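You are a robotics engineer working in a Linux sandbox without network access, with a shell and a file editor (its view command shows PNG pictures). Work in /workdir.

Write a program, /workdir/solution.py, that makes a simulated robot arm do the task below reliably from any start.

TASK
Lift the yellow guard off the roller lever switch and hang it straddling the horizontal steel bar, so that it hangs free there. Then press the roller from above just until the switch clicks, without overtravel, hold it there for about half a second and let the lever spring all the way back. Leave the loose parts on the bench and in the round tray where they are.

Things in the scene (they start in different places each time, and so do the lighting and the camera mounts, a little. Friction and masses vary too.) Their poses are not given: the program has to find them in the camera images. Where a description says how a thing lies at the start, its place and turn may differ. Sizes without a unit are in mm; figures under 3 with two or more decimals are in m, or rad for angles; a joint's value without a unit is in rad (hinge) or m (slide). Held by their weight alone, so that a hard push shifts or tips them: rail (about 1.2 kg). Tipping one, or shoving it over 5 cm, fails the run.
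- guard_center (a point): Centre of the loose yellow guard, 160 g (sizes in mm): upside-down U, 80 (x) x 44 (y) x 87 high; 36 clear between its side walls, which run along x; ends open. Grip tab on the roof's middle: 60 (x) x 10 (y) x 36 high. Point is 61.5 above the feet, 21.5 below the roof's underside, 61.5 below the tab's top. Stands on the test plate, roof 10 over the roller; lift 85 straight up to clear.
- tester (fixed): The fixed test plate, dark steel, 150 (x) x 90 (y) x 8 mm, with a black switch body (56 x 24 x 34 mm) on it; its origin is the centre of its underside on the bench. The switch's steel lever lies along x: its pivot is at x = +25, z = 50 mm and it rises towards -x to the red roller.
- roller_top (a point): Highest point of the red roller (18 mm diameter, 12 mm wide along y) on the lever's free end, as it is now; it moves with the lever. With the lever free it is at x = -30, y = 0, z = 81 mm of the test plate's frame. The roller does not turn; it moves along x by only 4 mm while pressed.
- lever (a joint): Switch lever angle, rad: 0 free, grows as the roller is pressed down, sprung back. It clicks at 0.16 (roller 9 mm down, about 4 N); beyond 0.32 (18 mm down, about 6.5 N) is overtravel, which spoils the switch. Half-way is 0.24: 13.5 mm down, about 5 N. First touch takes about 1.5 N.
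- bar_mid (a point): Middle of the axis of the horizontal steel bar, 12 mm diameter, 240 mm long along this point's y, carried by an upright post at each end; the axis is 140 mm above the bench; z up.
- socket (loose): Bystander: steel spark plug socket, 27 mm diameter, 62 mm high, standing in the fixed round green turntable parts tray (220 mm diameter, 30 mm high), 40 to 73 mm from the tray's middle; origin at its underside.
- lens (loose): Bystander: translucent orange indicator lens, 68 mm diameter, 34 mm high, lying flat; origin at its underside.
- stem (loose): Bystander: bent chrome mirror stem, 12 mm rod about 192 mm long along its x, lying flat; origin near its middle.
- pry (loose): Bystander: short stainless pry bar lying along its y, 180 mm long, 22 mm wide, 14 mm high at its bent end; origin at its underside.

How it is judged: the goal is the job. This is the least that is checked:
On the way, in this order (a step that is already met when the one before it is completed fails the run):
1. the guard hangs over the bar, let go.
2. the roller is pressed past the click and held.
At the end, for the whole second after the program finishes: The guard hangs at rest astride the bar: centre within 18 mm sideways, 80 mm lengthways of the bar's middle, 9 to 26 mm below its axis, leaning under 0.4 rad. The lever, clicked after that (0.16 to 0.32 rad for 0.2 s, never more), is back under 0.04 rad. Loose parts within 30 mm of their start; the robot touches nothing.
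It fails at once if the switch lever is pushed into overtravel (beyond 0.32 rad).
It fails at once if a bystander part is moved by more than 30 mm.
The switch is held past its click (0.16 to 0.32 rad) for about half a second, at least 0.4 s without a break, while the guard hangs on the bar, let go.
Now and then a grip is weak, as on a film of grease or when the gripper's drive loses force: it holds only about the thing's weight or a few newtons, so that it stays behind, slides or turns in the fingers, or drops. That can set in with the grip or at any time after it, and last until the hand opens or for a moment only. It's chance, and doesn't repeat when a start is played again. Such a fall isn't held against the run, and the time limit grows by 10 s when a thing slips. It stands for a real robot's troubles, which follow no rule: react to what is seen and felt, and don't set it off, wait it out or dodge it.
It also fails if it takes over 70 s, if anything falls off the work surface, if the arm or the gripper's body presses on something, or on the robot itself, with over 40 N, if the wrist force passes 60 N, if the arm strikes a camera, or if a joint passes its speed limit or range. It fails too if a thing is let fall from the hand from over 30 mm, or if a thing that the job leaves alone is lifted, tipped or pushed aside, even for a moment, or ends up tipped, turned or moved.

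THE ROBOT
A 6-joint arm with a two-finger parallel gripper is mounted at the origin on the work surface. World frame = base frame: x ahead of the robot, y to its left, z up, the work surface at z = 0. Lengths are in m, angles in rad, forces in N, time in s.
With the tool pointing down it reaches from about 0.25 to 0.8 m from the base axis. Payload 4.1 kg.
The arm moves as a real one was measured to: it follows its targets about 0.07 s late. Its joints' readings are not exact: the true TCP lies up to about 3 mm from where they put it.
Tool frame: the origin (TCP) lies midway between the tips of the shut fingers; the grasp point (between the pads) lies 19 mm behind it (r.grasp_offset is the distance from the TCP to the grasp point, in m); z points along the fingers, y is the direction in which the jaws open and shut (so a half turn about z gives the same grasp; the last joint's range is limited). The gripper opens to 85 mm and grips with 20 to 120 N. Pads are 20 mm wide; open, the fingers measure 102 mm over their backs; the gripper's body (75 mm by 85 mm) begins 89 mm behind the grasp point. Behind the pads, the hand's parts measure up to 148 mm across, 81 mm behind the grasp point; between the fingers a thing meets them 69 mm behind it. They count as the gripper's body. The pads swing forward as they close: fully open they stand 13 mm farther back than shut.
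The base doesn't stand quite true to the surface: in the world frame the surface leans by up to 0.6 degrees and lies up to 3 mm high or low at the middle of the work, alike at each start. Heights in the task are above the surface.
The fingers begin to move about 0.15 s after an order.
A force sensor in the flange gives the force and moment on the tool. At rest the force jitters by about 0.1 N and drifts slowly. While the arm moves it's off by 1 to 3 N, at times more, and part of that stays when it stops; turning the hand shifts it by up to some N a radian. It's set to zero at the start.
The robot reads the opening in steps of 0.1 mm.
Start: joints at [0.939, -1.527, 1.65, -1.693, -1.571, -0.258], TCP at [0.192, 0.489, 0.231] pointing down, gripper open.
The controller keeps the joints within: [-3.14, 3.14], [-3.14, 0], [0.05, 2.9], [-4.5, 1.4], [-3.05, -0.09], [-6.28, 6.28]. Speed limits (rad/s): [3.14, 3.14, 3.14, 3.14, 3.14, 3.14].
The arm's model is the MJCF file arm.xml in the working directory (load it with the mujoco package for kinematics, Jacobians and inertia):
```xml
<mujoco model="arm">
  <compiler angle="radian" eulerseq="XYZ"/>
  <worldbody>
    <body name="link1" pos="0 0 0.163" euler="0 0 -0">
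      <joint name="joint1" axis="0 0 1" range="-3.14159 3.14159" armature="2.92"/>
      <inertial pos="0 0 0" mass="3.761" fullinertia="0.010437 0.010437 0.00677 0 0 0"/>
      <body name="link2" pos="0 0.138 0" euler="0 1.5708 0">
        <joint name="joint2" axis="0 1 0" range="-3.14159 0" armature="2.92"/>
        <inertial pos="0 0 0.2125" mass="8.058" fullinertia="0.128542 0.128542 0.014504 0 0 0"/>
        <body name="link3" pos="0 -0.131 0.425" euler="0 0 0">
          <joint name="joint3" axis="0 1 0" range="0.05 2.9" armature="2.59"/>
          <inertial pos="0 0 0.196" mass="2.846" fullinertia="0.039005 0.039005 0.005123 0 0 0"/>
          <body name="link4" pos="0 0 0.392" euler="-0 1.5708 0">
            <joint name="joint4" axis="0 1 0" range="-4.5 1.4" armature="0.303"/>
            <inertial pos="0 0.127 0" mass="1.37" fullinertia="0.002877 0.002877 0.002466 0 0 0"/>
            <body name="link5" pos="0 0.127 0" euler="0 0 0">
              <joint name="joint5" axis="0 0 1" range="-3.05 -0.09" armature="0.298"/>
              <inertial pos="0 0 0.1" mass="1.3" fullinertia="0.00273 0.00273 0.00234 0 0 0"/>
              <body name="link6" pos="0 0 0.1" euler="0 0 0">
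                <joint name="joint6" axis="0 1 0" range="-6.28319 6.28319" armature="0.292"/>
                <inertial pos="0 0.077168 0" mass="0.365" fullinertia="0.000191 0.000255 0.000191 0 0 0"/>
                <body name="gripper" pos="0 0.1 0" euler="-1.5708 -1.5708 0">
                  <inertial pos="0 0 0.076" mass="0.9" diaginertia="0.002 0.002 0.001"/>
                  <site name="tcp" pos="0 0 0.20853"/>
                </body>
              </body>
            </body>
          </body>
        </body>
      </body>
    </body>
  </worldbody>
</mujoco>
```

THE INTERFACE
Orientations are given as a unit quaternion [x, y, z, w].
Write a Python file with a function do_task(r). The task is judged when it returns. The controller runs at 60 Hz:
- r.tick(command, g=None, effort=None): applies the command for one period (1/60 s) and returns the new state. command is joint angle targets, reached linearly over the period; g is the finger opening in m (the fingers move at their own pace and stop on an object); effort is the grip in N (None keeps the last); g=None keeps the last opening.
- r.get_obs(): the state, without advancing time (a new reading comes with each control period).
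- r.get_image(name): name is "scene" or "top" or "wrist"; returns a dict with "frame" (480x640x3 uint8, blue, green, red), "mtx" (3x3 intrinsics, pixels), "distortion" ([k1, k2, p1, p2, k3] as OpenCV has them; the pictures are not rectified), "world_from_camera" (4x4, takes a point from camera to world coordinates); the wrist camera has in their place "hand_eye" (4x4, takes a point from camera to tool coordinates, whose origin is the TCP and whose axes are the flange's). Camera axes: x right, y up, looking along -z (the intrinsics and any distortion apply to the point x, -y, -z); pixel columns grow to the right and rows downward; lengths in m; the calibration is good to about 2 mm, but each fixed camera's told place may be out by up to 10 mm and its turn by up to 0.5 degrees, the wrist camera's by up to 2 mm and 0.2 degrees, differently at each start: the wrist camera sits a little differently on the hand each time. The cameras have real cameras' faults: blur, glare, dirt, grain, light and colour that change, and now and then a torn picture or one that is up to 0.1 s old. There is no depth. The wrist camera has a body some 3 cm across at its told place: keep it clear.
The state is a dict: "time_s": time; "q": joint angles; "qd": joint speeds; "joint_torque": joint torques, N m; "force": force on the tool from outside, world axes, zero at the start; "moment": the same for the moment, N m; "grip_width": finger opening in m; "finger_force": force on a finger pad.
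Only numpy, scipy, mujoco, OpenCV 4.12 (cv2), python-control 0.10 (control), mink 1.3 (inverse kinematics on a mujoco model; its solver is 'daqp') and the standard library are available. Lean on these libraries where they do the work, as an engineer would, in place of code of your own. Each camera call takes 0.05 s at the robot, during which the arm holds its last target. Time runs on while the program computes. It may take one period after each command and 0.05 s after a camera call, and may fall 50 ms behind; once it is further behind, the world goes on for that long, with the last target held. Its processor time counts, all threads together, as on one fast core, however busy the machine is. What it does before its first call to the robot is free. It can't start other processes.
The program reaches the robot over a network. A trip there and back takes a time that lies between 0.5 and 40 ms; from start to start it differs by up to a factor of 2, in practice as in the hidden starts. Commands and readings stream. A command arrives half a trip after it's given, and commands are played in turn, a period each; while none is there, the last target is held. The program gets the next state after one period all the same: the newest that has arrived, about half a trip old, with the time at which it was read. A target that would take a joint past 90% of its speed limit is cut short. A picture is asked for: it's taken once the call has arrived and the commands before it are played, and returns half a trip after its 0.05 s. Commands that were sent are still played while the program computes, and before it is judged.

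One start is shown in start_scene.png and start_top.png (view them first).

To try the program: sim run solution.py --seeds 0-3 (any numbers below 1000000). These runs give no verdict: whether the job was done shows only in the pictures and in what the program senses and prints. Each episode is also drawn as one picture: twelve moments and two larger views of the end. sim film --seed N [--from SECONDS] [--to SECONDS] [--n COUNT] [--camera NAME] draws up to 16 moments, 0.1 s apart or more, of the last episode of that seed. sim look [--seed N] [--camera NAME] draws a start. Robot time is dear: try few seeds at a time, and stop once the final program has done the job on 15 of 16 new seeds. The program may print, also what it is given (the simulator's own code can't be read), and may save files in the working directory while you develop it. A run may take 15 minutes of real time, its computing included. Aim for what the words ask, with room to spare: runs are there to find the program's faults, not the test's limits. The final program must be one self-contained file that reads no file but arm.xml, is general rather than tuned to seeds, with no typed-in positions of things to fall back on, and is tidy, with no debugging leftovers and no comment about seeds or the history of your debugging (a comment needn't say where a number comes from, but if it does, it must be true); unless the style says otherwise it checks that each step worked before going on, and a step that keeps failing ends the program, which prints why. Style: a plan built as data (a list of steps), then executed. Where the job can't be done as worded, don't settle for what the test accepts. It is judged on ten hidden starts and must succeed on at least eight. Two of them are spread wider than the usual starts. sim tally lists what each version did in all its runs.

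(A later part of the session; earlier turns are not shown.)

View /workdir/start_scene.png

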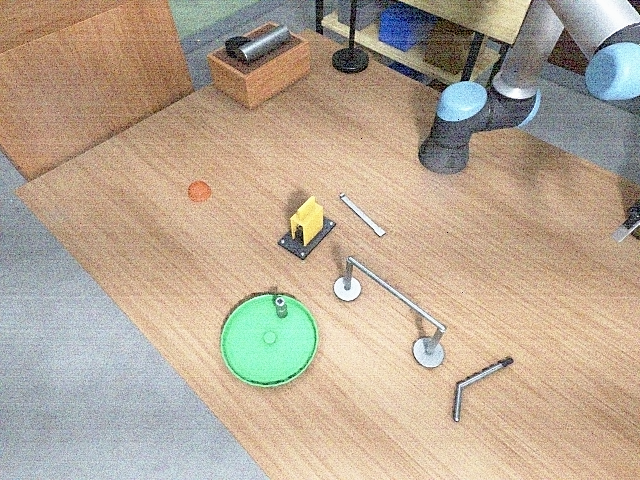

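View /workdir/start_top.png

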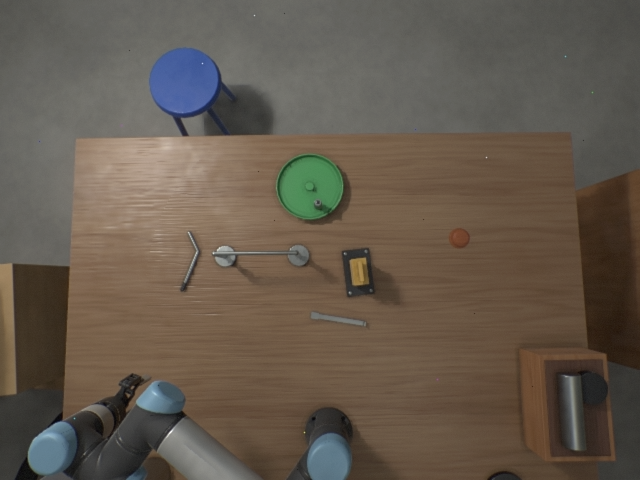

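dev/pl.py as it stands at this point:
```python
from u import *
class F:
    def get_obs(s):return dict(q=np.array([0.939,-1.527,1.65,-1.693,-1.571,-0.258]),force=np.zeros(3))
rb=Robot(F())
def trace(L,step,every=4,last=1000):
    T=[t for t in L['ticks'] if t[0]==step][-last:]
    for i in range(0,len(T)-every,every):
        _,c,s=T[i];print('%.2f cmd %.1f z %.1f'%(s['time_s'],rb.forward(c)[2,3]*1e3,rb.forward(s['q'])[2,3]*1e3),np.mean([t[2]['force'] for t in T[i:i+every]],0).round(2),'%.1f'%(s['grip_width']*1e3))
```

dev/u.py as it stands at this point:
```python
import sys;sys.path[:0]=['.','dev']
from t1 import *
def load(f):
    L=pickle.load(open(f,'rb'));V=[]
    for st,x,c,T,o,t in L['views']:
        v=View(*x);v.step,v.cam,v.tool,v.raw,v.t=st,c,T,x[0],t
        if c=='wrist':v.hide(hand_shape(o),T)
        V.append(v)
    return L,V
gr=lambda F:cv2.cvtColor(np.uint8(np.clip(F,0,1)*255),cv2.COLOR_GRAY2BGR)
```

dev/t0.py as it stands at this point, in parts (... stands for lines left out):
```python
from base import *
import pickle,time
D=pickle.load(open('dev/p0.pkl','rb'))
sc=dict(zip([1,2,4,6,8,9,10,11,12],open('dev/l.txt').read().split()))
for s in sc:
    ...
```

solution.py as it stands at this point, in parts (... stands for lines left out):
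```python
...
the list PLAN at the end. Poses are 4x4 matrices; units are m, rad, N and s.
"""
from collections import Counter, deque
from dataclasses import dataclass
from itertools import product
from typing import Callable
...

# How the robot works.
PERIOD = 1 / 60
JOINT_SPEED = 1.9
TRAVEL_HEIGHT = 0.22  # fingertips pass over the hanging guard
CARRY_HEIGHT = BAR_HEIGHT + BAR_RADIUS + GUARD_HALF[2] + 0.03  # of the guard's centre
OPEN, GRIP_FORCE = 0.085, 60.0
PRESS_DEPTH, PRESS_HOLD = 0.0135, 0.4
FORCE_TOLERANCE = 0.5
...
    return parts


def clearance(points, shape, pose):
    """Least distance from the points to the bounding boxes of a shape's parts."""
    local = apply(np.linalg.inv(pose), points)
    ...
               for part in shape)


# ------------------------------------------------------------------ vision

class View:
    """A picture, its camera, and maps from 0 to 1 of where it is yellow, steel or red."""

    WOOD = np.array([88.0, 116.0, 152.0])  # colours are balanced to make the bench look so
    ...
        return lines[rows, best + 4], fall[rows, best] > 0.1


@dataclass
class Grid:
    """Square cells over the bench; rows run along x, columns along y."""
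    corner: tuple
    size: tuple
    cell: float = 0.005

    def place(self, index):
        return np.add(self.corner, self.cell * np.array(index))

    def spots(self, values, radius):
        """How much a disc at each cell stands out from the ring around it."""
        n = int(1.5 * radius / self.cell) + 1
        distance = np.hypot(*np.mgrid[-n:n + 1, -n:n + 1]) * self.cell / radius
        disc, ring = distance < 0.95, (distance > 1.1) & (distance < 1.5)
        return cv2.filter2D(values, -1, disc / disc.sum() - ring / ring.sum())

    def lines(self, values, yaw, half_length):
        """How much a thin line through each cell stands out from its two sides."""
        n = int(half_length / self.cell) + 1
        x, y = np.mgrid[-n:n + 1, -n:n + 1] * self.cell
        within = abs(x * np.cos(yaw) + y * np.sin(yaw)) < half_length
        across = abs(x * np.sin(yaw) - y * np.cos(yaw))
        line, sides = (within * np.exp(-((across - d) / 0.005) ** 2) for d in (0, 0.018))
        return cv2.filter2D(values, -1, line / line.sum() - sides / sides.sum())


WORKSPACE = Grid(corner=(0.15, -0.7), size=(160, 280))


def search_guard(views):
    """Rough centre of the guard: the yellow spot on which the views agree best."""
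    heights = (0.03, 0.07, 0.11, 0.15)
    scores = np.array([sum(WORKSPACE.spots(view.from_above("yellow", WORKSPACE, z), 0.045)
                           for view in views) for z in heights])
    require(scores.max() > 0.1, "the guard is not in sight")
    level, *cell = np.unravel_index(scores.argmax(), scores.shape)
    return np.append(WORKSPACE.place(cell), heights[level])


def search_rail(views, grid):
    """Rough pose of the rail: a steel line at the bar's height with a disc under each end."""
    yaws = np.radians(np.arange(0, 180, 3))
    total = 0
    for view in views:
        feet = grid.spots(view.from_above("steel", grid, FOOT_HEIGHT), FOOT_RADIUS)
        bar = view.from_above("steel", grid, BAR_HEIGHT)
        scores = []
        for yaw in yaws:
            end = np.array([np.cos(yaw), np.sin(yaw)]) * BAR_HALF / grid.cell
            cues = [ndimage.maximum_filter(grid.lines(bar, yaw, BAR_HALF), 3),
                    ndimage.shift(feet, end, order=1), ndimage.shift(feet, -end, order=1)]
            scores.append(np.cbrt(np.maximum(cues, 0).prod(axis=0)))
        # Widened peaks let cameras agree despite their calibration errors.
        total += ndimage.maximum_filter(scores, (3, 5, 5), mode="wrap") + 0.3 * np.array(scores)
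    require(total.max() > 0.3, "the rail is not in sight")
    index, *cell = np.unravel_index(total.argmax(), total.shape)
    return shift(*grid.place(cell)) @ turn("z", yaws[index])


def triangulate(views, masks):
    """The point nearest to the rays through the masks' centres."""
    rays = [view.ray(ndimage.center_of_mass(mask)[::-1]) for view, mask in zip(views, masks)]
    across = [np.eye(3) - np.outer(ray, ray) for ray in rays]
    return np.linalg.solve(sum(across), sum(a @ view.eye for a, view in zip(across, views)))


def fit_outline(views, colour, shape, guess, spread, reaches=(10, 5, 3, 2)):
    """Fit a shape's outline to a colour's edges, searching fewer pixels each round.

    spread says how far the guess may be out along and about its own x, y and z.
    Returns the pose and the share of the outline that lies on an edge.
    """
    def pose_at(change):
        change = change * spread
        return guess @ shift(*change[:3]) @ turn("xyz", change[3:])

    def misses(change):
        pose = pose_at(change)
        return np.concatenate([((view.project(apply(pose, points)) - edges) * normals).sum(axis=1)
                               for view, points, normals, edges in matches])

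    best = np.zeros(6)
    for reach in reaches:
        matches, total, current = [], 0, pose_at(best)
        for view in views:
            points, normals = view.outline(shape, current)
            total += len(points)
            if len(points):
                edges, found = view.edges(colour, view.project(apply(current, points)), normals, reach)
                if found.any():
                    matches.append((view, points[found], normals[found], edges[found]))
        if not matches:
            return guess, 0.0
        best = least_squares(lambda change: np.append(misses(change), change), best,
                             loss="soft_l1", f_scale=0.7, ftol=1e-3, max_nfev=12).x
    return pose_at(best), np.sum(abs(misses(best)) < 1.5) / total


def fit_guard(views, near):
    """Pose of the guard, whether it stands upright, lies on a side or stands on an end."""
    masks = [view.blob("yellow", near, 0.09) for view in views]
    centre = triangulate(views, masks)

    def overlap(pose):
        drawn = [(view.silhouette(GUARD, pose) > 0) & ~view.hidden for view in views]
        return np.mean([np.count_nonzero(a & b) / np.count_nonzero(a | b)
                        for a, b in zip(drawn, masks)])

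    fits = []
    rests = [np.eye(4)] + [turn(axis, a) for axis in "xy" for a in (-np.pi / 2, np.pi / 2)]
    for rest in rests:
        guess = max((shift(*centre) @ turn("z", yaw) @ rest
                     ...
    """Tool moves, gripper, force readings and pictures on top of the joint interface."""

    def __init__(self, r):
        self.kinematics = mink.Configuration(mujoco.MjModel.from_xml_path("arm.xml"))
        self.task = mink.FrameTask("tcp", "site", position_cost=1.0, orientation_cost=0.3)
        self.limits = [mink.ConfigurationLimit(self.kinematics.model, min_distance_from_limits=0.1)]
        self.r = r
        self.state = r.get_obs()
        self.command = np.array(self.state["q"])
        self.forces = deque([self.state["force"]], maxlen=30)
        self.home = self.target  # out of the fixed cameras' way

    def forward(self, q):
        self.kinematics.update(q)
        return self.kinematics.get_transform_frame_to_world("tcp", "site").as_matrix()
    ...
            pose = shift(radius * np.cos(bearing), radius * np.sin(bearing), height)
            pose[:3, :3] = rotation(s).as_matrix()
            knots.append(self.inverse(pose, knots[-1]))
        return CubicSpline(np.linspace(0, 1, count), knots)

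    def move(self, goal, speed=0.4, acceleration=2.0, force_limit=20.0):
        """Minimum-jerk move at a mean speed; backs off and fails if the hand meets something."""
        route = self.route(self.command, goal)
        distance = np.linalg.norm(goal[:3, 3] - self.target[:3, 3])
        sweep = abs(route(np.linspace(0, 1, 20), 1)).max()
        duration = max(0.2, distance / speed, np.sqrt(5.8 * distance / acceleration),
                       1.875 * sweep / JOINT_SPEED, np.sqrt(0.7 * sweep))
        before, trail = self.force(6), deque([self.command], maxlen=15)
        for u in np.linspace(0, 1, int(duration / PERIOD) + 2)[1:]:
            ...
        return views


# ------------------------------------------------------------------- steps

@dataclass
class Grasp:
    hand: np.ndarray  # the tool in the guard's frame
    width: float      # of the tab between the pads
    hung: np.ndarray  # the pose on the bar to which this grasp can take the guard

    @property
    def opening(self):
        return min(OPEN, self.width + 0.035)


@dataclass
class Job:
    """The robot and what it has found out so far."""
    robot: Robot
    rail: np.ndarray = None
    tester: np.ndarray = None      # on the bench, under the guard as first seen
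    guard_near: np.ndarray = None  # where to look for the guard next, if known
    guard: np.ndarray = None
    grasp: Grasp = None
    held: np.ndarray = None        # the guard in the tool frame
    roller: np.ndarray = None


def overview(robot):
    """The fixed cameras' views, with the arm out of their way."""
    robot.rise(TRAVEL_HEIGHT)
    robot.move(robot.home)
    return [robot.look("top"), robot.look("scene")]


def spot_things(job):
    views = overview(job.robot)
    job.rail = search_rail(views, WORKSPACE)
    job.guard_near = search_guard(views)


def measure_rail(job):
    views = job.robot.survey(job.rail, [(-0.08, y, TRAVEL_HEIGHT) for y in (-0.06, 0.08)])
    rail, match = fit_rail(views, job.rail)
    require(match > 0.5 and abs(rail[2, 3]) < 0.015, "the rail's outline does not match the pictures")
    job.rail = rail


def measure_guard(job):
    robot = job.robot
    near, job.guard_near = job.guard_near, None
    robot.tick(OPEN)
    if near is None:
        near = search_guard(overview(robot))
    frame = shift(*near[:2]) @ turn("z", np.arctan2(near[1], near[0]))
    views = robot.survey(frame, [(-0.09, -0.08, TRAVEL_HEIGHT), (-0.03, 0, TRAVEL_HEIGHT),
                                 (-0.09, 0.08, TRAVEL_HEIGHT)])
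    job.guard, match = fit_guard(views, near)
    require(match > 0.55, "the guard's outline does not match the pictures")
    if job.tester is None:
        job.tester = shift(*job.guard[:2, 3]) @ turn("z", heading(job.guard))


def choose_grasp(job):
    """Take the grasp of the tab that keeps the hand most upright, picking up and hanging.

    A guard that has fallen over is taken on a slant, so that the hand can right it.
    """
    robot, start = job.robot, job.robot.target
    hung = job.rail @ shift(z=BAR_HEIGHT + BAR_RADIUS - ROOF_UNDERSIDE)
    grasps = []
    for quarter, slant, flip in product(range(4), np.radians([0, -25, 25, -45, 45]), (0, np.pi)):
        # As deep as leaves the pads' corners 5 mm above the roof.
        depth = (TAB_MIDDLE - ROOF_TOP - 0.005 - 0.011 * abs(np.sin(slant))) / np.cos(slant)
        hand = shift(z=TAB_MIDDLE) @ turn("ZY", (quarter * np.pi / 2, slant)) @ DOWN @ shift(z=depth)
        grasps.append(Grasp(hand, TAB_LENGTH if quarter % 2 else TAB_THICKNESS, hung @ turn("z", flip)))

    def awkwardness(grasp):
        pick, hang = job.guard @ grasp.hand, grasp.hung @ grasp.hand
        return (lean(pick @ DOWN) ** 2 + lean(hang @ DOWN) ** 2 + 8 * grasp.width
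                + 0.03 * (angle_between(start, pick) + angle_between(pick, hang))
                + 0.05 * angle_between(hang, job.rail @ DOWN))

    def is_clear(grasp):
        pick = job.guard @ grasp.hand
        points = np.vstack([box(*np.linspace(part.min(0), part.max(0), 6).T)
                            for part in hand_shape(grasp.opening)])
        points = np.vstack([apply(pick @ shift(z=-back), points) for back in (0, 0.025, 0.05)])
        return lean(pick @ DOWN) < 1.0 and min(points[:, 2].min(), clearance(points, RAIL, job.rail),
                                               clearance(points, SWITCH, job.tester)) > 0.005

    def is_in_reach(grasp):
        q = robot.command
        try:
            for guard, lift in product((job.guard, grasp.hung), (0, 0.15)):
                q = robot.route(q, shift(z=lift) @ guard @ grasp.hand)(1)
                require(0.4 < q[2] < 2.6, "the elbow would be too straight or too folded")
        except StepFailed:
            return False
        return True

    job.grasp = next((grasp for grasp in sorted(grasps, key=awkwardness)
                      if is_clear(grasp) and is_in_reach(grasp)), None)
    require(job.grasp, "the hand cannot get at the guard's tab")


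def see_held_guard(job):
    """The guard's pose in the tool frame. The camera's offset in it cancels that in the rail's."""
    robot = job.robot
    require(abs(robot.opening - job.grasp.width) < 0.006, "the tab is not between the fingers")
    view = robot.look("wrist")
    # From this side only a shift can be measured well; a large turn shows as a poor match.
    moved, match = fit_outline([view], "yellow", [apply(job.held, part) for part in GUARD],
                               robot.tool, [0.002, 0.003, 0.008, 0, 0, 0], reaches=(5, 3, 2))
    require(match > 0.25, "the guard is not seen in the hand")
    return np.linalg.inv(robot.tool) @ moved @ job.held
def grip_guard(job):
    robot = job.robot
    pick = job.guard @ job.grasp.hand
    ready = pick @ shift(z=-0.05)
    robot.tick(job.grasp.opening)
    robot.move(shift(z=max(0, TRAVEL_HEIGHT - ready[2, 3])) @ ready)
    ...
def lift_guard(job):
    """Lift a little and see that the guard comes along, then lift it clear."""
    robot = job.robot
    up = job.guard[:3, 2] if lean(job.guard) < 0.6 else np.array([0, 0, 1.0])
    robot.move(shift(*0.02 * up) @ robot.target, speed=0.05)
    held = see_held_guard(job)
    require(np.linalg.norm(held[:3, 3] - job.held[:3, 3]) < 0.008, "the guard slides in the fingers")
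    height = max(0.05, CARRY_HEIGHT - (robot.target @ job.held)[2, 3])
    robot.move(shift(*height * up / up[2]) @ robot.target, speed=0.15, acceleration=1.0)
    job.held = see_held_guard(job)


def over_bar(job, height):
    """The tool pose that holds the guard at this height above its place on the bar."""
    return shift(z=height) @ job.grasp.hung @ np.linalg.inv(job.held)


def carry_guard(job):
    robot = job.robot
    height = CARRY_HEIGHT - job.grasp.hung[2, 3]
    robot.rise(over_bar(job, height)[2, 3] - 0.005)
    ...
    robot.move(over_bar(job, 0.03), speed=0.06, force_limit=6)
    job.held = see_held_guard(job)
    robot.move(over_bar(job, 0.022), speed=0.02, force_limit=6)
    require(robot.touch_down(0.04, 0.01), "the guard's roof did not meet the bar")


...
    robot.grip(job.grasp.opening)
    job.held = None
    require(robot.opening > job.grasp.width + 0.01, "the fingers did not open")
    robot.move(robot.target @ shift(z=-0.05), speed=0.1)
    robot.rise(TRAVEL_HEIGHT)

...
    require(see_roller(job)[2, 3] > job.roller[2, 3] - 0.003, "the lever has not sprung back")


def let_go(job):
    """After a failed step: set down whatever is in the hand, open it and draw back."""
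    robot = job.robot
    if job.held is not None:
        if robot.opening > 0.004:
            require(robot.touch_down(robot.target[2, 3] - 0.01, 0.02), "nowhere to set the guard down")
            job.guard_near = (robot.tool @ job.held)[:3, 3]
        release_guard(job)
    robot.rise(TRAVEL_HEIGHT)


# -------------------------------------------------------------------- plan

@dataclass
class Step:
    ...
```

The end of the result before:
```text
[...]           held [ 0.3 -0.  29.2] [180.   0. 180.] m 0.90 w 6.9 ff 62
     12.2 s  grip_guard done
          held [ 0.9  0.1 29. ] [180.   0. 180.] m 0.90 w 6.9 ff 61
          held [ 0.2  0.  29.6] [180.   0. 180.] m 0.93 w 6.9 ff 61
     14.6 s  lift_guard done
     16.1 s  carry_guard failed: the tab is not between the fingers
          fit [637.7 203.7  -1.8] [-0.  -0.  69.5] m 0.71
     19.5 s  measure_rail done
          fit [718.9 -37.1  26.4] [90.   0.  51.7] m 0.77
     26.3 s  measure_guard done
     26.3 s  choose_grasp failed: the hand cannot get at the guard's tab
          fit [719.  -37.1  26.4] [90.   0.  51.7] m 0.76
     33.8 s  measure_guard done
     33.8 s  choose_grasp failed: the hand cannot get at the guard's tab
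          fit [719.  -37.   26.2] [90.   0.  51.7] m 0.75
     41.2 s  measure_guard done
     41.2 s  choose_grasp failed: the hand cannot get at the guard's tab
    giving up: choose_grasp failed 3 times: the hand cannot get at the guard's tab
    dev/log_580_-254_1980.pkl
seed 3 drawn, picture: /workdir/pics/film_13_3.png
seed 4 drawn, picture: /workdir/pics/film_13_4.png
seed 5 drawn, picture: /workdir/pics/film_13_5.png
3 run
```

```bash
cd /workdir; sim film --seed 3 --from 30 --to 46 --n 16 --camera scene; python -c "
import sys;sys.path.insert(0,'dev')
from pl import *
L,V=load('dev/log_560_-254_2726.pkl');S=dict(L['steps'])
trace(L,'seat_guard',12,330)
H=[v for v in V if v.t>30 and v.t<43]
I=[draw(v,GUARD,v.tool@np.linalg.inv(S['grip_guard']['grasp']['hand']),3,80,80) for v in (H[0],H[2],H[3],H[4])]
J=[]
for f in('dev/log_565_115_2142.pkl','dev/log_580_-254_1980.pkl'):
  L,V=load(f);S=dict(L['steps']);J+=[draw(v,GUARD,S['measure_guard']['guard'],2,120,120) for v in V[-2:]]
cv2.imwrite('dev/m.png',np.vstack([np.hstack(I),np.hstack(J)]))"; cp $(ls -t pics/*|head -1) dev/f.png
```

View /workdir/dev/m.png

View /workdir/dev/f.png

```text
picture: /workdir/pics/part_0_3.png
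37.77 cmd 256.3 z 257.9 [ -2.63  -0.34 -14.36] 55.1
37.97 cmd 239.4 z 245.6 [ -2.31  -0.47 -14.75] 55.1
38.17 cmd 217.4 z 224.6 [ -2.69  -0.44 -15.26] 55.1
38.37 cmd 200.5 z 204.2 [ -2.83  -0.36 -15.76] 55.1
38.57 cmd 194.6 z 193.5 [ -2.59  -0.46 -15.39] 55.1
38.77 cmd 194.5 z 192.2 [ -2.58  -0.41 -15.02] 55.1
39.21 cmd 194.2 z 192.2 [ -2.53  -0.25 -14.58] 55.1
39.41 cmd 188.6 z 189.5 [ -2.68  -0.37 -15.29] 55.1
39.61 cmd 185.7 z 183.7 [ -2.85  -0.49 -14.91] 55.1
39.81 cmd 185.5 z 183.5 [ -2.94  -0.54 -14.64] 55.1
40.01 cmd 183.6 z 182.2 [ -2.89  -0.58 -15.03] 55.1
40.21 cmd 181.6 z 180.2 [ -2.79  -0.4  -15.15] 55.1
40.41 cmd 179.6 z 178.2 [ -2.79  -0.66 -15.08] 55.1
40.61 cmd 177.6 z 176.2 [ -3.02  -0.52 -15.02] 55.1
40.81 cmd 175.6 z 174.2 [ -2.76  -0.28 -14.88] 55.1
41.01 cmd 173.6 z 172.3 [ -2.83  -0.5  -14.96] 55.1
41.21 cmd 171.6 z 170.2 [ -2.54  -0.59 -15.05] 55.1
41.41 cmd 169.6 z 168.3 [ -2.68  -0.47 -15.19] 55.1
41.61 cmd 167.6 z 166.3 [ -2.81  -0.55 -15.18] 55.1
41.81 cmd 165.6 z 164.3 [ -2.73  -0.61 -14.95] 55.1
42.01 cmd 163.6 z 162.3 [ -2.72  -0.58 -15.08] 55.1
42.21 cmd 161.6 z 160.3 [ -2.87  -0.46 -15.12] 55.1
42.41 cmd 159.7 z 158.3 [ -2.66  -0.33 -14.95] 55.1
42.61 cmd 157.7 z 156.4 [ -2.79  -0.25 -14.55] 55.1
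42.81 cmd 155.7 z 154.5 [ -2.77  -0.22 -14.46] 55.1
43.01 cmd 153.7 z 152.5 [ -2.85  -0.24 -14.1 ] 55.1
43.21 cmd 151.7 z 150.6 [ -3.03  -0.17 -12.13] 55.1
```

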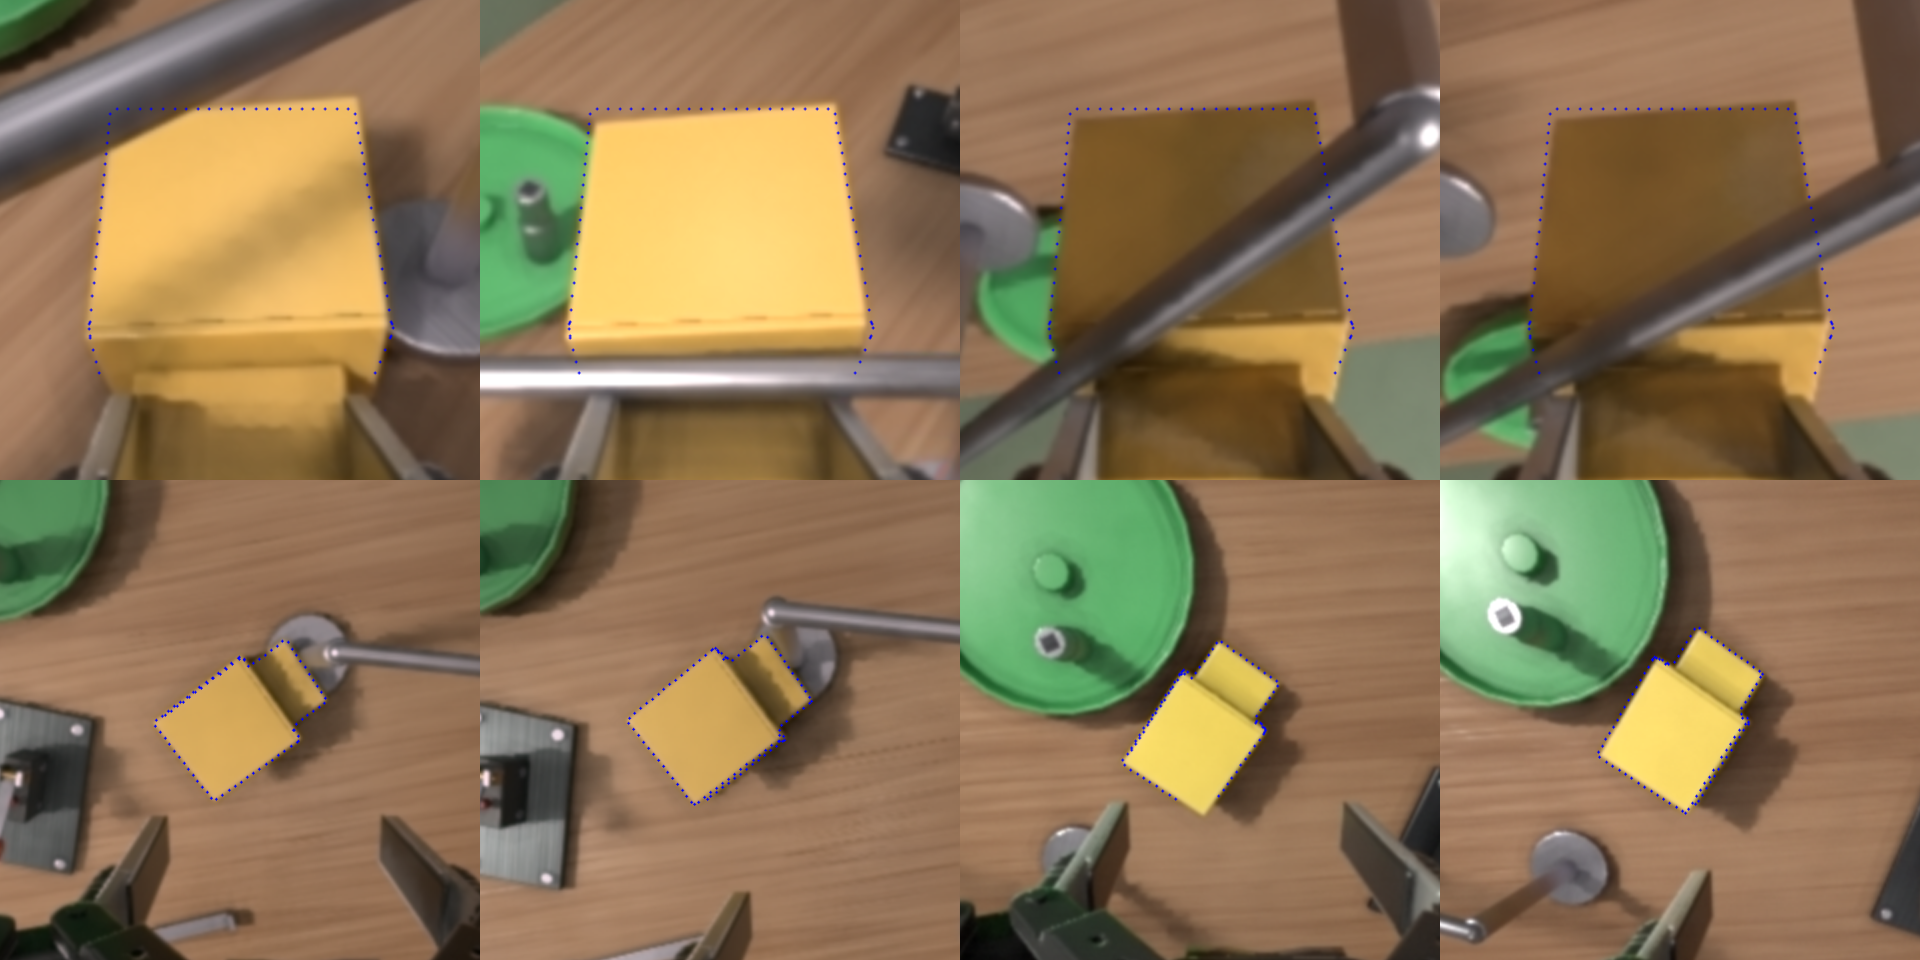

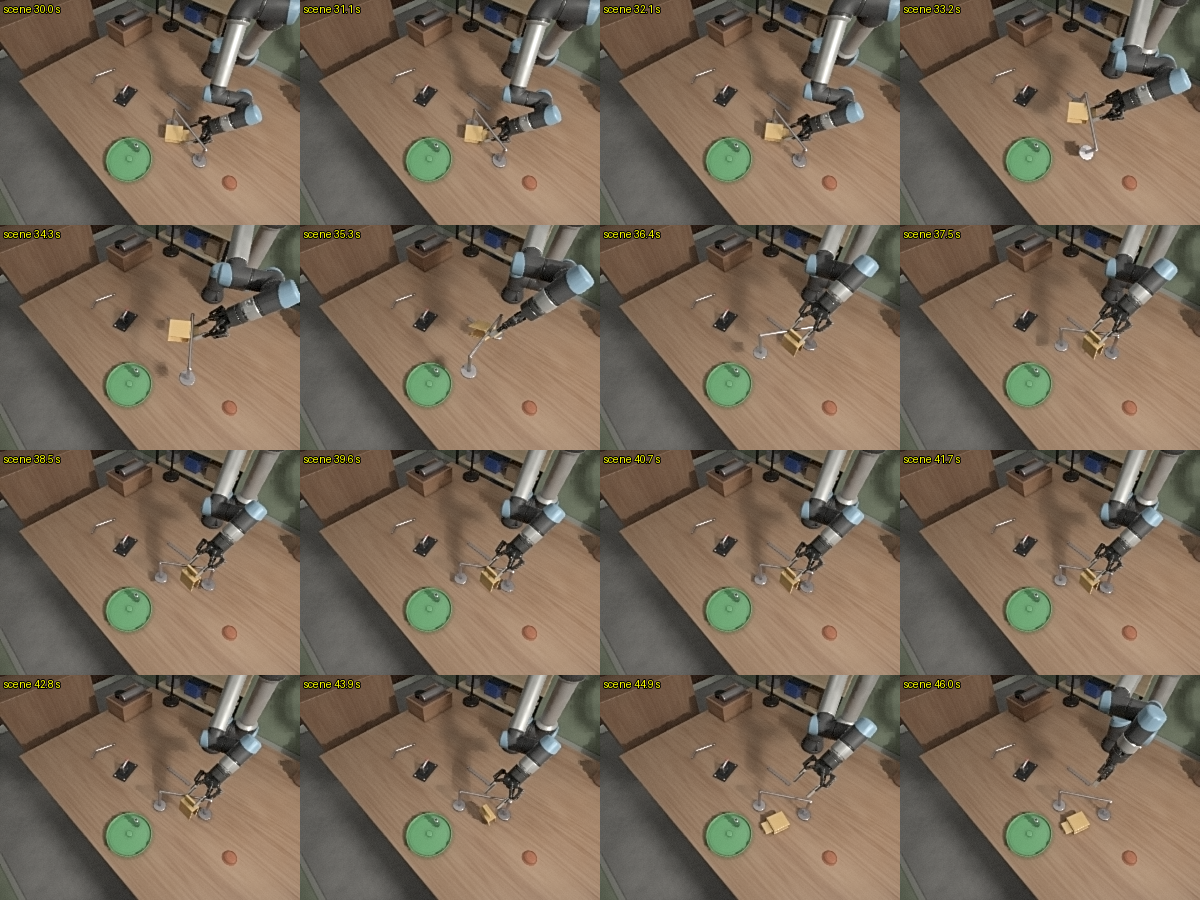

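```bash
cd /workdir; cat > dev/ed.py <<'E'
s=open('/workdir/solution.py').read()
def rep(a,b):
    global s
    assert s.count(a)==1,a
    s=s.replace(a,b)
def between(a,b,new):
    global s
    i=s.index(a);j=s.index(b,i) if b else len(s);s=s[:i]+new+s[j:]
def save():open('/workdir/solution.py','w').write(s)
E
python - <<'E'
from dev.ed import *
rep("from dataclasses","from contextlib import suppress\nfrom dataclasses")
rep("JOINT_SPEED = 1.9","JOINT_SPEED = 2.2")
rep('''OPEN, GRIP_FORCE =''','''HOP_HEIGHT = 0.045  # clears the tray's rim and the loose parts on the bench
OPEN, GRIP_FORCE =''')
between('def clearance','# ------------------------------------------------------------------ vision','''def fill(shape, pose):
    """Points about 6 mm apart that fill the bounding boxes of a shape's parts."""
    boxes = [box(*(np.linspace(low, high, 2 + int((high - low) / 0.006))
                   for low, high in zip(part.min(0), part.max(0)))) for part in shape]
    return apply(pose, np.vstack(boxes))


def keeps_clear(shape, poses, points, margin=0.004):
    """Whether a shape made of boxes stays away from the points in all of the poses."""
    for pose in poses:
        local = apply(np.linalg.inv(pose), points)[None]
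        if any(cv2.inRange(local, part.min(0) - margin, part.max(0) + margin).any() for part in shape):
            return False
    return True


def sweep(pose, travel):
    """Poses at most 15 mm apart along a straight move."""
    count = 2 + int(np.linalg.norm(travel) / 0.015)
    return [shift(*step) @ pose for step in np.linspace(0, travel, count)]


''')
rep("sweep = abs(route","swing = abs(route")
rep("1.875 * sweep / JOINT_SPEED, np.sqrt(0.7 * sweep)","1.875 * swing / JOINT_SPEED, np.sqrt(0.7 * swing)")
rep("where it is yellow, steel or red.","where it shows each colour.")
rep('''                "red":''','''                "green": 4 * (g - r) / (g + 20),
                "red":''')
rep('''def triangulate''','''def search_bare_places(views):
    """Places on the bench with room to lay the guard down any way round."""
    taken = np.min([sum(view.from_above(colour, WORKSPACE, 0.01) for colour in view.colour)
                    for view in views[:1]], axis=0) > 0.4
    room = ndimage.distance_transform_edt(~taken) * WORKSPACE.cell
    return WORKSPACE.place(8 * np.argwhere(room[::8, ::8] > 0.1))


def triangulate''')
between("def search_bare_places","    room =",'''def search_bare_places(view):
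    """Places on the bench with room to lay the guard down any way round."""
    things = sum(view.from_above(colour, WORKSPACE, 0.01) for colour in view.colour)
    taken = cv2.blur(things, (3, 3)) > 0.35
''')
rep('''        self.kinematics = mink.Configuration(mujoco.MjModel.from_xml_path("arm.xml"))
''','''        model = mujoco.MjModel.from_xml_path("arm.xml")
        model.jnt_limited[5] = False  # route() keeps the last joint in its range
        self.kinematics = mink.Configuration(model)
''')
rep("ConfigurationLimit(self.kinematics.model,","ConfigurationLimit(model,")
rep('''cameras' way
''','''cameras' way
        self.camera_shape = [r.get_image("wrist")["hand_eye"][:3, 3] + box(*[(-0.025, 0.025)] * 3)]
''')
rep('''        return CubicSpline(''','''        knots = np.array(knots)
        if abs(knots[-1, 5]) > 5.0 and abs(knots[-1, 5] - q[5]) > 0.8:  # turn the other way round
            knots[:, 5] -= np.sign(knots[-1, 5]) * np.linspace(0, 2 * np.pi, count)
        require(abs(knots[-1, 5]) < 6.2, "the wrist cannot turn that far")
        return CubicSpline(''')
rep('''    def move(self''','''    def can_reach(self, poses):
        """Whether the tool can visit the poses in turn, the elbow neither straight nor folded."""
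        q = self.command
        for pose in poses:
            try:
                q = self.route(q, pose)(1)
            except StepFailed:
                return False
            if not 0.4 < q[2] < 2.5:
                return False
        return True

    def move(self''')
between('@dataclass\nclass Grasp','def overview','''@dataclass
class Grasp:
    hand: np.ndarray  # the tool in the guard's frame
    width: float      # of the tab between the pads
    goal: np.ndarray  # the pose to which it is to take the guard

    @property
    def opening(self):
        return min(OPEN, self.width + 0.035)


@dataclass
class Job:
    """The robot and what it has found out so far."""
    robot: Robot
    rail: np.ndarray = None
    bare_places: np.ndarray = None
    tester: np.ndarray = None      # on the bench, under the guard as first seen
    guard_near: np.ndarray = None  # where to look for the guard next, if known
    guard: np.ndarray = None
    grasp: Grasp = None
    held: np.ndarray = None        # the guard in the tool frame
    roller: np.ndarray = None

    @property
    def obstacles(self):
        return np.vstack([fill(RAIL, self.rail), fill(SWITCH, self.tester)])


def tab_grasps(job, slants, goal=None):
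    """Grasps across and along the tab, at slants to it in degrees, that the hand has room for."""
    obstacles = job.obstacles
    for quarter, slant in product(range(4), np.radians(slants)):
        width, breadth = (TAB_LENGTH, TAB_THICKNESS) if quarter % 2 else (TAB_THICKNESS, TAB_LENGTH)
        if abs(slant) < 1:  # as deep as leaves the pads' corners 5 mm above the roof
            at = TAB_MIDDLE
            depth = (at - ROOF_TOP - 0.005 - 0.011 * abs(np.sin(slant))) / np.cos(slant)
        else:               # from the side, and further out the more the hand leans over the roof
            at, depth = TAB_MIDDLE - 0.02 * np.cos(slant), 0.015 - breadth / 2
        hand = shift(z=at) @ turn("ZY", (quarter * np.pi / 2, slant)) @ DOWN @ shift(z=depth)
        grasp, pick = Grasp(hand, width, goal), job.guard @ hand
        shape = hand_shape(grasp.opening) + job.robot.camera_shape
        if (lean(pick @ DOWN) < 1.0 and apply(pick, np.vstack(shape))[:, 2].min() > 0.004
                and keeps_clear(shape, sweep(pick, -APPROACH * pick[:3, 2]), obstacles)):
            yield grasp


def can_carry(job, grasp, guard_poses):
    """Whether the guard and the hand on it stay clear of the rail and the switch."""
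    obstacles = job.obstacles
    hand = hand_shape(grasp.width) + job.robot.camera_shape
    return (keeps_clear(GUARD, guard_poses, obstacles, margin=0)
            and keeps_clear(hand, [pose @ grasp.hand for pose in guard_poses], obstacles))


def is_upright(guard):
    return lean(guard) < 0.6


def plan_hanging(job):
    """The grasp that keeps the hand most upright, picking up and hanging, or None.

    A guard that has fallen over is taken on a slant, so that the hand can right it.
    """
    start = job.robot.target
    hung = job.rail @ shift(z=BAR_HEIGHT + BAR_RADIUS - ROOF_UNDERSIDE)
    grasps = [replace(grasp, goal=hung @ turn("z", flip))
              for grasp in tab_grasps(job, (0, -25, 25, -45, 45)) for flip in (0, np.pi)]

    def awkwardness(grasp):
        pick, hang = job.guard @ grasp.hand, grasp.goal @ grasp.hand
        return (lean(pick @ DOWN) ** 2 + lean(hang @ DOWN) ** 2 + 8 * grasp.width
                + 0.03 * (angle_between(start, pick) + angle_between(pick, hang))
                + 0.05 * angle_between(hang, job.rail @ DOWN))

    # An upright guard comes off the switch or the bar by its open underside.
    way_up = [] if is_upright(job.guard) else sweep(shift(z=0.02) @ job.guard, (0, 0, BAR_HEIGHT))
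    for grasp in sorted(grasps, key=awkwardness):
        stops = [shift(z=lift) @ guard @ grasp.hand
                 for guard, lift in product((job.guard, grasp.goal), (0, 0.15))]
        if can_carry(job, grasp, way_up) and job.robot.can_reach(stops):
            return grasp
    return None


def plan_freeing(job):
    """A grasp that lays a fallen guard on a bare place from which it can be hung, or None."""
    lifted = shift(z=HOP_HEIGHT) @ job.guard
    grasps = [grasp for grasp in tab_grasps(job, (-90, 90, -115, 115, -45, 45))
              if job.robot.can_reach([job.guard @ grasp.hand, shift(z=0.2) @ job.guard @ grasp.hand])]
    grasps.sort(key=lambda grasp: 5 * lean(job.guard @ grasp.hand @ DOWN)
                + angle_between(job.robot.target, job.guard @ grasp.hand))
    travels = sorted((np.append(place - job.guard[:2, 3], 0) for place in job.bare_places
                      if 0.38 < np.linalg.norm(place) < 0.7), key=np.linalg.norm)
    for travel, grasp in product(travels[:40], grasps):
        way = sweep(lifted, travel)
        if not can_carry(job, grasp, way[1:]):
            continue
        for yaw in np.radians([0, -45, 45, -90, 90, -135, 135, 175]):
            spin = [shift(*way[-1][:3, 3]) @ turn("z", a) @ shift(*-lifted[:3, 3]) @ lifted
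                    for a in np.linspace(0, yaw, 8)]
            goal = shift(z=-HOP_HEIGHT) @ spin[-1]
            if (can_carry(job, grasp, spin) and job.robot.can_reach([goal @ grasp.hand])
                    and plan_hanging(replace(job, guard=goal))):
                return replace(grasp, goal=goal)
    return None


# ------------------------------------------------------------------- steps

''')
rep('''# ------------------------------------------------------------------- steps

@dataclass''','''# ---------------------------------------------------------- grasp planning

@dataclass''')
rep("def tab_grasps(job, slants, goal=None)","def tab_grasps(job, slants)")
rep("Grasp(hand, width, goal), job","Grasp(hand, width), job")
rep('''    hand: np.ndarray  # the tool in the guard's frame
    width: float      # of the tab between the pads
    goal: np.ndarray  #''','''    hand: np.ndarray         # the tool in the guard's frame
    width: float             # of the tab between the pads
    goal: np.ndarray = None  #''')
rep('''        if (lean(pick @ DOWN) < 1.0 and apply(pick, np.vstack(shape))[:, 2].min() > 0.004
                and keeps_clear(shape, sweep(pick, -APPROACH * pick[:3, 2]), obstacles)):''','''        way = sweep(pick, -APPROACH * pick[:3, 2])
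        way += sweep(way[-1], (0, 0, BAR_HEIGHT))
        if (lean(pick @ DOWN) < 1.0 and apply(pick, np.vstack(shape))[:, 2].min() > 0.004
                and keeps_clear(shape, way, obstacles)):''')
rep("import dataclass","import dataclass, replace")
rep("OPEN, GRIP_FORCE =","APPROACH = 0.05  # the last stretch to a grasp, along the fingers\nOPEN, GRIP_FORCE =")
rep("pick @ shift(z=-0.05)","pick @ shift(z=-APPROACH)")
rep("robot.target @ shift(z=-0.05)","robot.target @ shift(z=-APPROACH)")
rep('''    job.guard_near = search_guard(views)
''','''    job.guard_near = search_guard(views)
    job.bare_places = search_bare_places(views[0])
''')
between('def choose_grasp','def see_held','''def choose_grasp(job):
    job.grasp = plan_hanging(job)
    require(job.grasp, "the hand cannot get at the guard's tab")


def guard_is_accessible(job):
    return is_upright(job.guard) or plan_hanging(job) is not None


def free_guard(job):
    """Move a guard that has fallen in an awkward spot into the open."""
    robot = job.robot
    job.grasp = plan_freeing(job)
    require(job.grasp, "the hand cannot get at the fallen guard")
    grip_guard(job)
    travel = job.grasp.goal[:2, 3] - job.guard[:2, 3]
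    down = job.grasp.goal @ job.grasp.hand
    robot.move(shift(z=HOP_HEIGHT) @ robot.target, speed=0.08, force_limit=6)
    robot.move(shift(*travel) @ robot.target, acceleration=1.0, force_limit=7)
    robot.move(shift(z=HOP_HEIGHT) @ down, force_limit=10)
    robot.move(shift(z=0.012) @ down, speed=0.06, force_limit=6)
    require(robot.touch_down(0.04, 0.015), "the guard did not meet the bench")
    release_guard(job)
    job.guard_near = job.grasp.goal[:3, 3]
    measure_guard(job)


''')
import dev.ed as e
e.s=e.s.replace('job.grasp.hung','job.grasp.goal')
rep("if lean(job.guard) < 0.6 else","if is_upright(job.guard) else")
rep("robot.target, speed=0.05)\n    held","robot.target, speed=0.05, force_limit=15)\n    held")
rep("speed=0.15, acceleration=1.0)","speed=0.15, acceleration=1.0,\n               force_limit=6)")
rep("job.grasp.width) < 0.006,","job.grasp.width) < 0.0065,")
rep("touch_down(0.04, 0.01)","touch_down(0.034, 0.01)")
between('def let_go','# -------------------------------------------------------------------- plan','''def let_go(job):
    """After a failed step: set down whatever is in the hand, draw back and see where it is."""
    robot = job.robot
    if job.held is not None:
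        if robot.opening > 0.004:
            require(robot.touch_down(robot.target[2, 3], 0.02), "nowhere to set the guard down")
        release_guard(job)
        with suppress(StepFailed):  # measure_guard then looks with the arm out of the way
            job.guard_near = search_guard([robot.look(name) for name in ("top", "scene", "wrist")])
    robot.rise(TRAVEL_HEIGHT)


''')
save()
E
cat > dev/t2.py <<'E'
import sys;sys.path.insert(0,'dev')
from u import *
HE=pickle.load(open('dev/p0.pkl','rb'))['wrist'][0]
class F:
    def __init__(s,q):s.q=q
    def get_obs(s):return dict(q=s.q,force=np.zeros(3))
    def get_image(s,n):return HE
I=[];rng=np.random.default_rng(0)
for f in('dev/log_560_-254_2726.pkl','dev/log_565_115_2142.pkl','dev/log_580_-254_1980.pkl','dev/log_470_260_2209.pkl','dev/log_610_165_1853.pkl','dev/log_495_-169_2261.pkl'):
    L,V=load(f);S=[s for n,s in L['steps'] if n=='measure_guard'][:2]
    q=[t[1] for t in L['ticks'] if t[0]=='grip_guard'][0]
    bp=search_bare_places(V[0]);im=V[0].raw.copy()
    for p in V[0].project(np.c_[bp,0*bp[:,0]]):cv2.circle(im,tuple(np.int32(p)),2,(255,0,0),-1)
    I.append(im)
    for s in S:
        j=Job(Robot(F(q)),rail=s['rail'],tester=s['tester'],guard=s['guard'],bare_places=bp)
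        t=time.time();g=plan_hanging(j);print(f,'hang',g and P(g.hand),round(time.time()-t,2))
        if not g:t=time.time();g=plan_freeing(j);print('   free',g and (P(g.hand),P(g.goal)),round(time.time()-t,2))
    out=[]
    while len(out)<12:
        p=j.tester[:2,3]+rng.uniform(0,1.1)*(j.rail[:2,3]-j.tester[:2,3])+rng.normal(0,.05,2)
        j.guard=shift(*p,.022)@turn('z',rng.uniform(0,6.28))@turn('x',np.pi/2)
        if not keeps_clear([np.vstack(GUARD)],[j.guard],j.obstacles):continue
        t=time.time();out.append(('H' if plan_hanging(j) else 'F' if plan_freeing(j) else '-')+'%.1f'%(time.time()-t))
    print(out)
cv2.imwrite('dev/m.png',np.vstack([np.hstack(I[:3]),np.hstack(I[3:])]))
E
python dev/t2.py
```

View /workdir/dev/m.png

```text
dev/log_560_-254_2726.pkl hang (array([ 0. , -0. , 30.5]), array([180.,   0.,   0.])) 0.06
dev/log_560_-254_2726.pkl hang None 0.01
   free None 0.01
['F0.1', '-0.0', 'H0.0', 'F0.1', 'H0.0', 'F0.2', '-0.0', '-0.0', 'F0.2', 'H0.0', 'H0.0', 'F0.1']
dev/log_565_115_2142.pkl hang (array([ 0. ,  0. , 30.5]), array([180.,   0., 180.])) 0.06
dev/log_565_115_2142.pkl hang None 0.0
   free None 0.12
['-0.5', '-0.2', '-0.3', 'H0.0', 'H0.0', 'F0.2', 'F0.1', '-0.4', 'H0.0', 'H0.0', 'H0.0', 'F0.1']
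dev/log_580_-254_1980.pkl hang (array([ 0. ,  0. , 30.5]), array([180.,   0., 180.])) 0.06
dev/log_580_-254_1980.pkl hang None 0.04
   free ((array([ -0. , -10. ,  43.5]), array([ 90., -90.,   0.])), (array([670. , -60. ,  26.4]), array([90.  ,  0.  ,  6.68]))) 0.12
['F0.2', '-0.0', 'F0.1', '-0.0', 'H0.0', 'F0.2', 'F0.1', 'H0.0', 'H0.0', 'F0.1', 'F0.1', 'H0.0']
dev/log_470_260_2209.pkl hang (array([ 0. ,  0. , 30.5]), array([180.,   0., 180.])) 0.06
['F0.2', 'H0.0', 'F0.1', '-0.0', '-0.0', 'H0.0', 'H0.0', 'F0.1', 'H0.0', 'H0.0', 'F0.1', 'F0.1']
dev/log_610_165_1853.pkl hang (array([ 0. ,  0. , 30.5]), array([180.,   0., 180.])) 0.06
['F0.1', 'F0.2', '-0.0', '-0.0', '-0.0', '-0.2', '-0.0', 'F0.1', 'F0.1', '-0.0', '-0.0', 'H0.0']
dev/log_495_-169_2261.pkl hang (array([ 0. , -0. , 30.5]), array([180.,   0.,   0.])) 0.06
['H0.0', 'F0.1', 'F0.2', '-0.0', 'F0.1', 'F0.2', '-0.0', 'F0.1', '-0.0', '-0.0', 'F0.1', 'F0.1']
<sys>:0: UserWarning: Gimbal lock detected. Setting third angle to zero since it is not possible to uniquely determine all angles.
```

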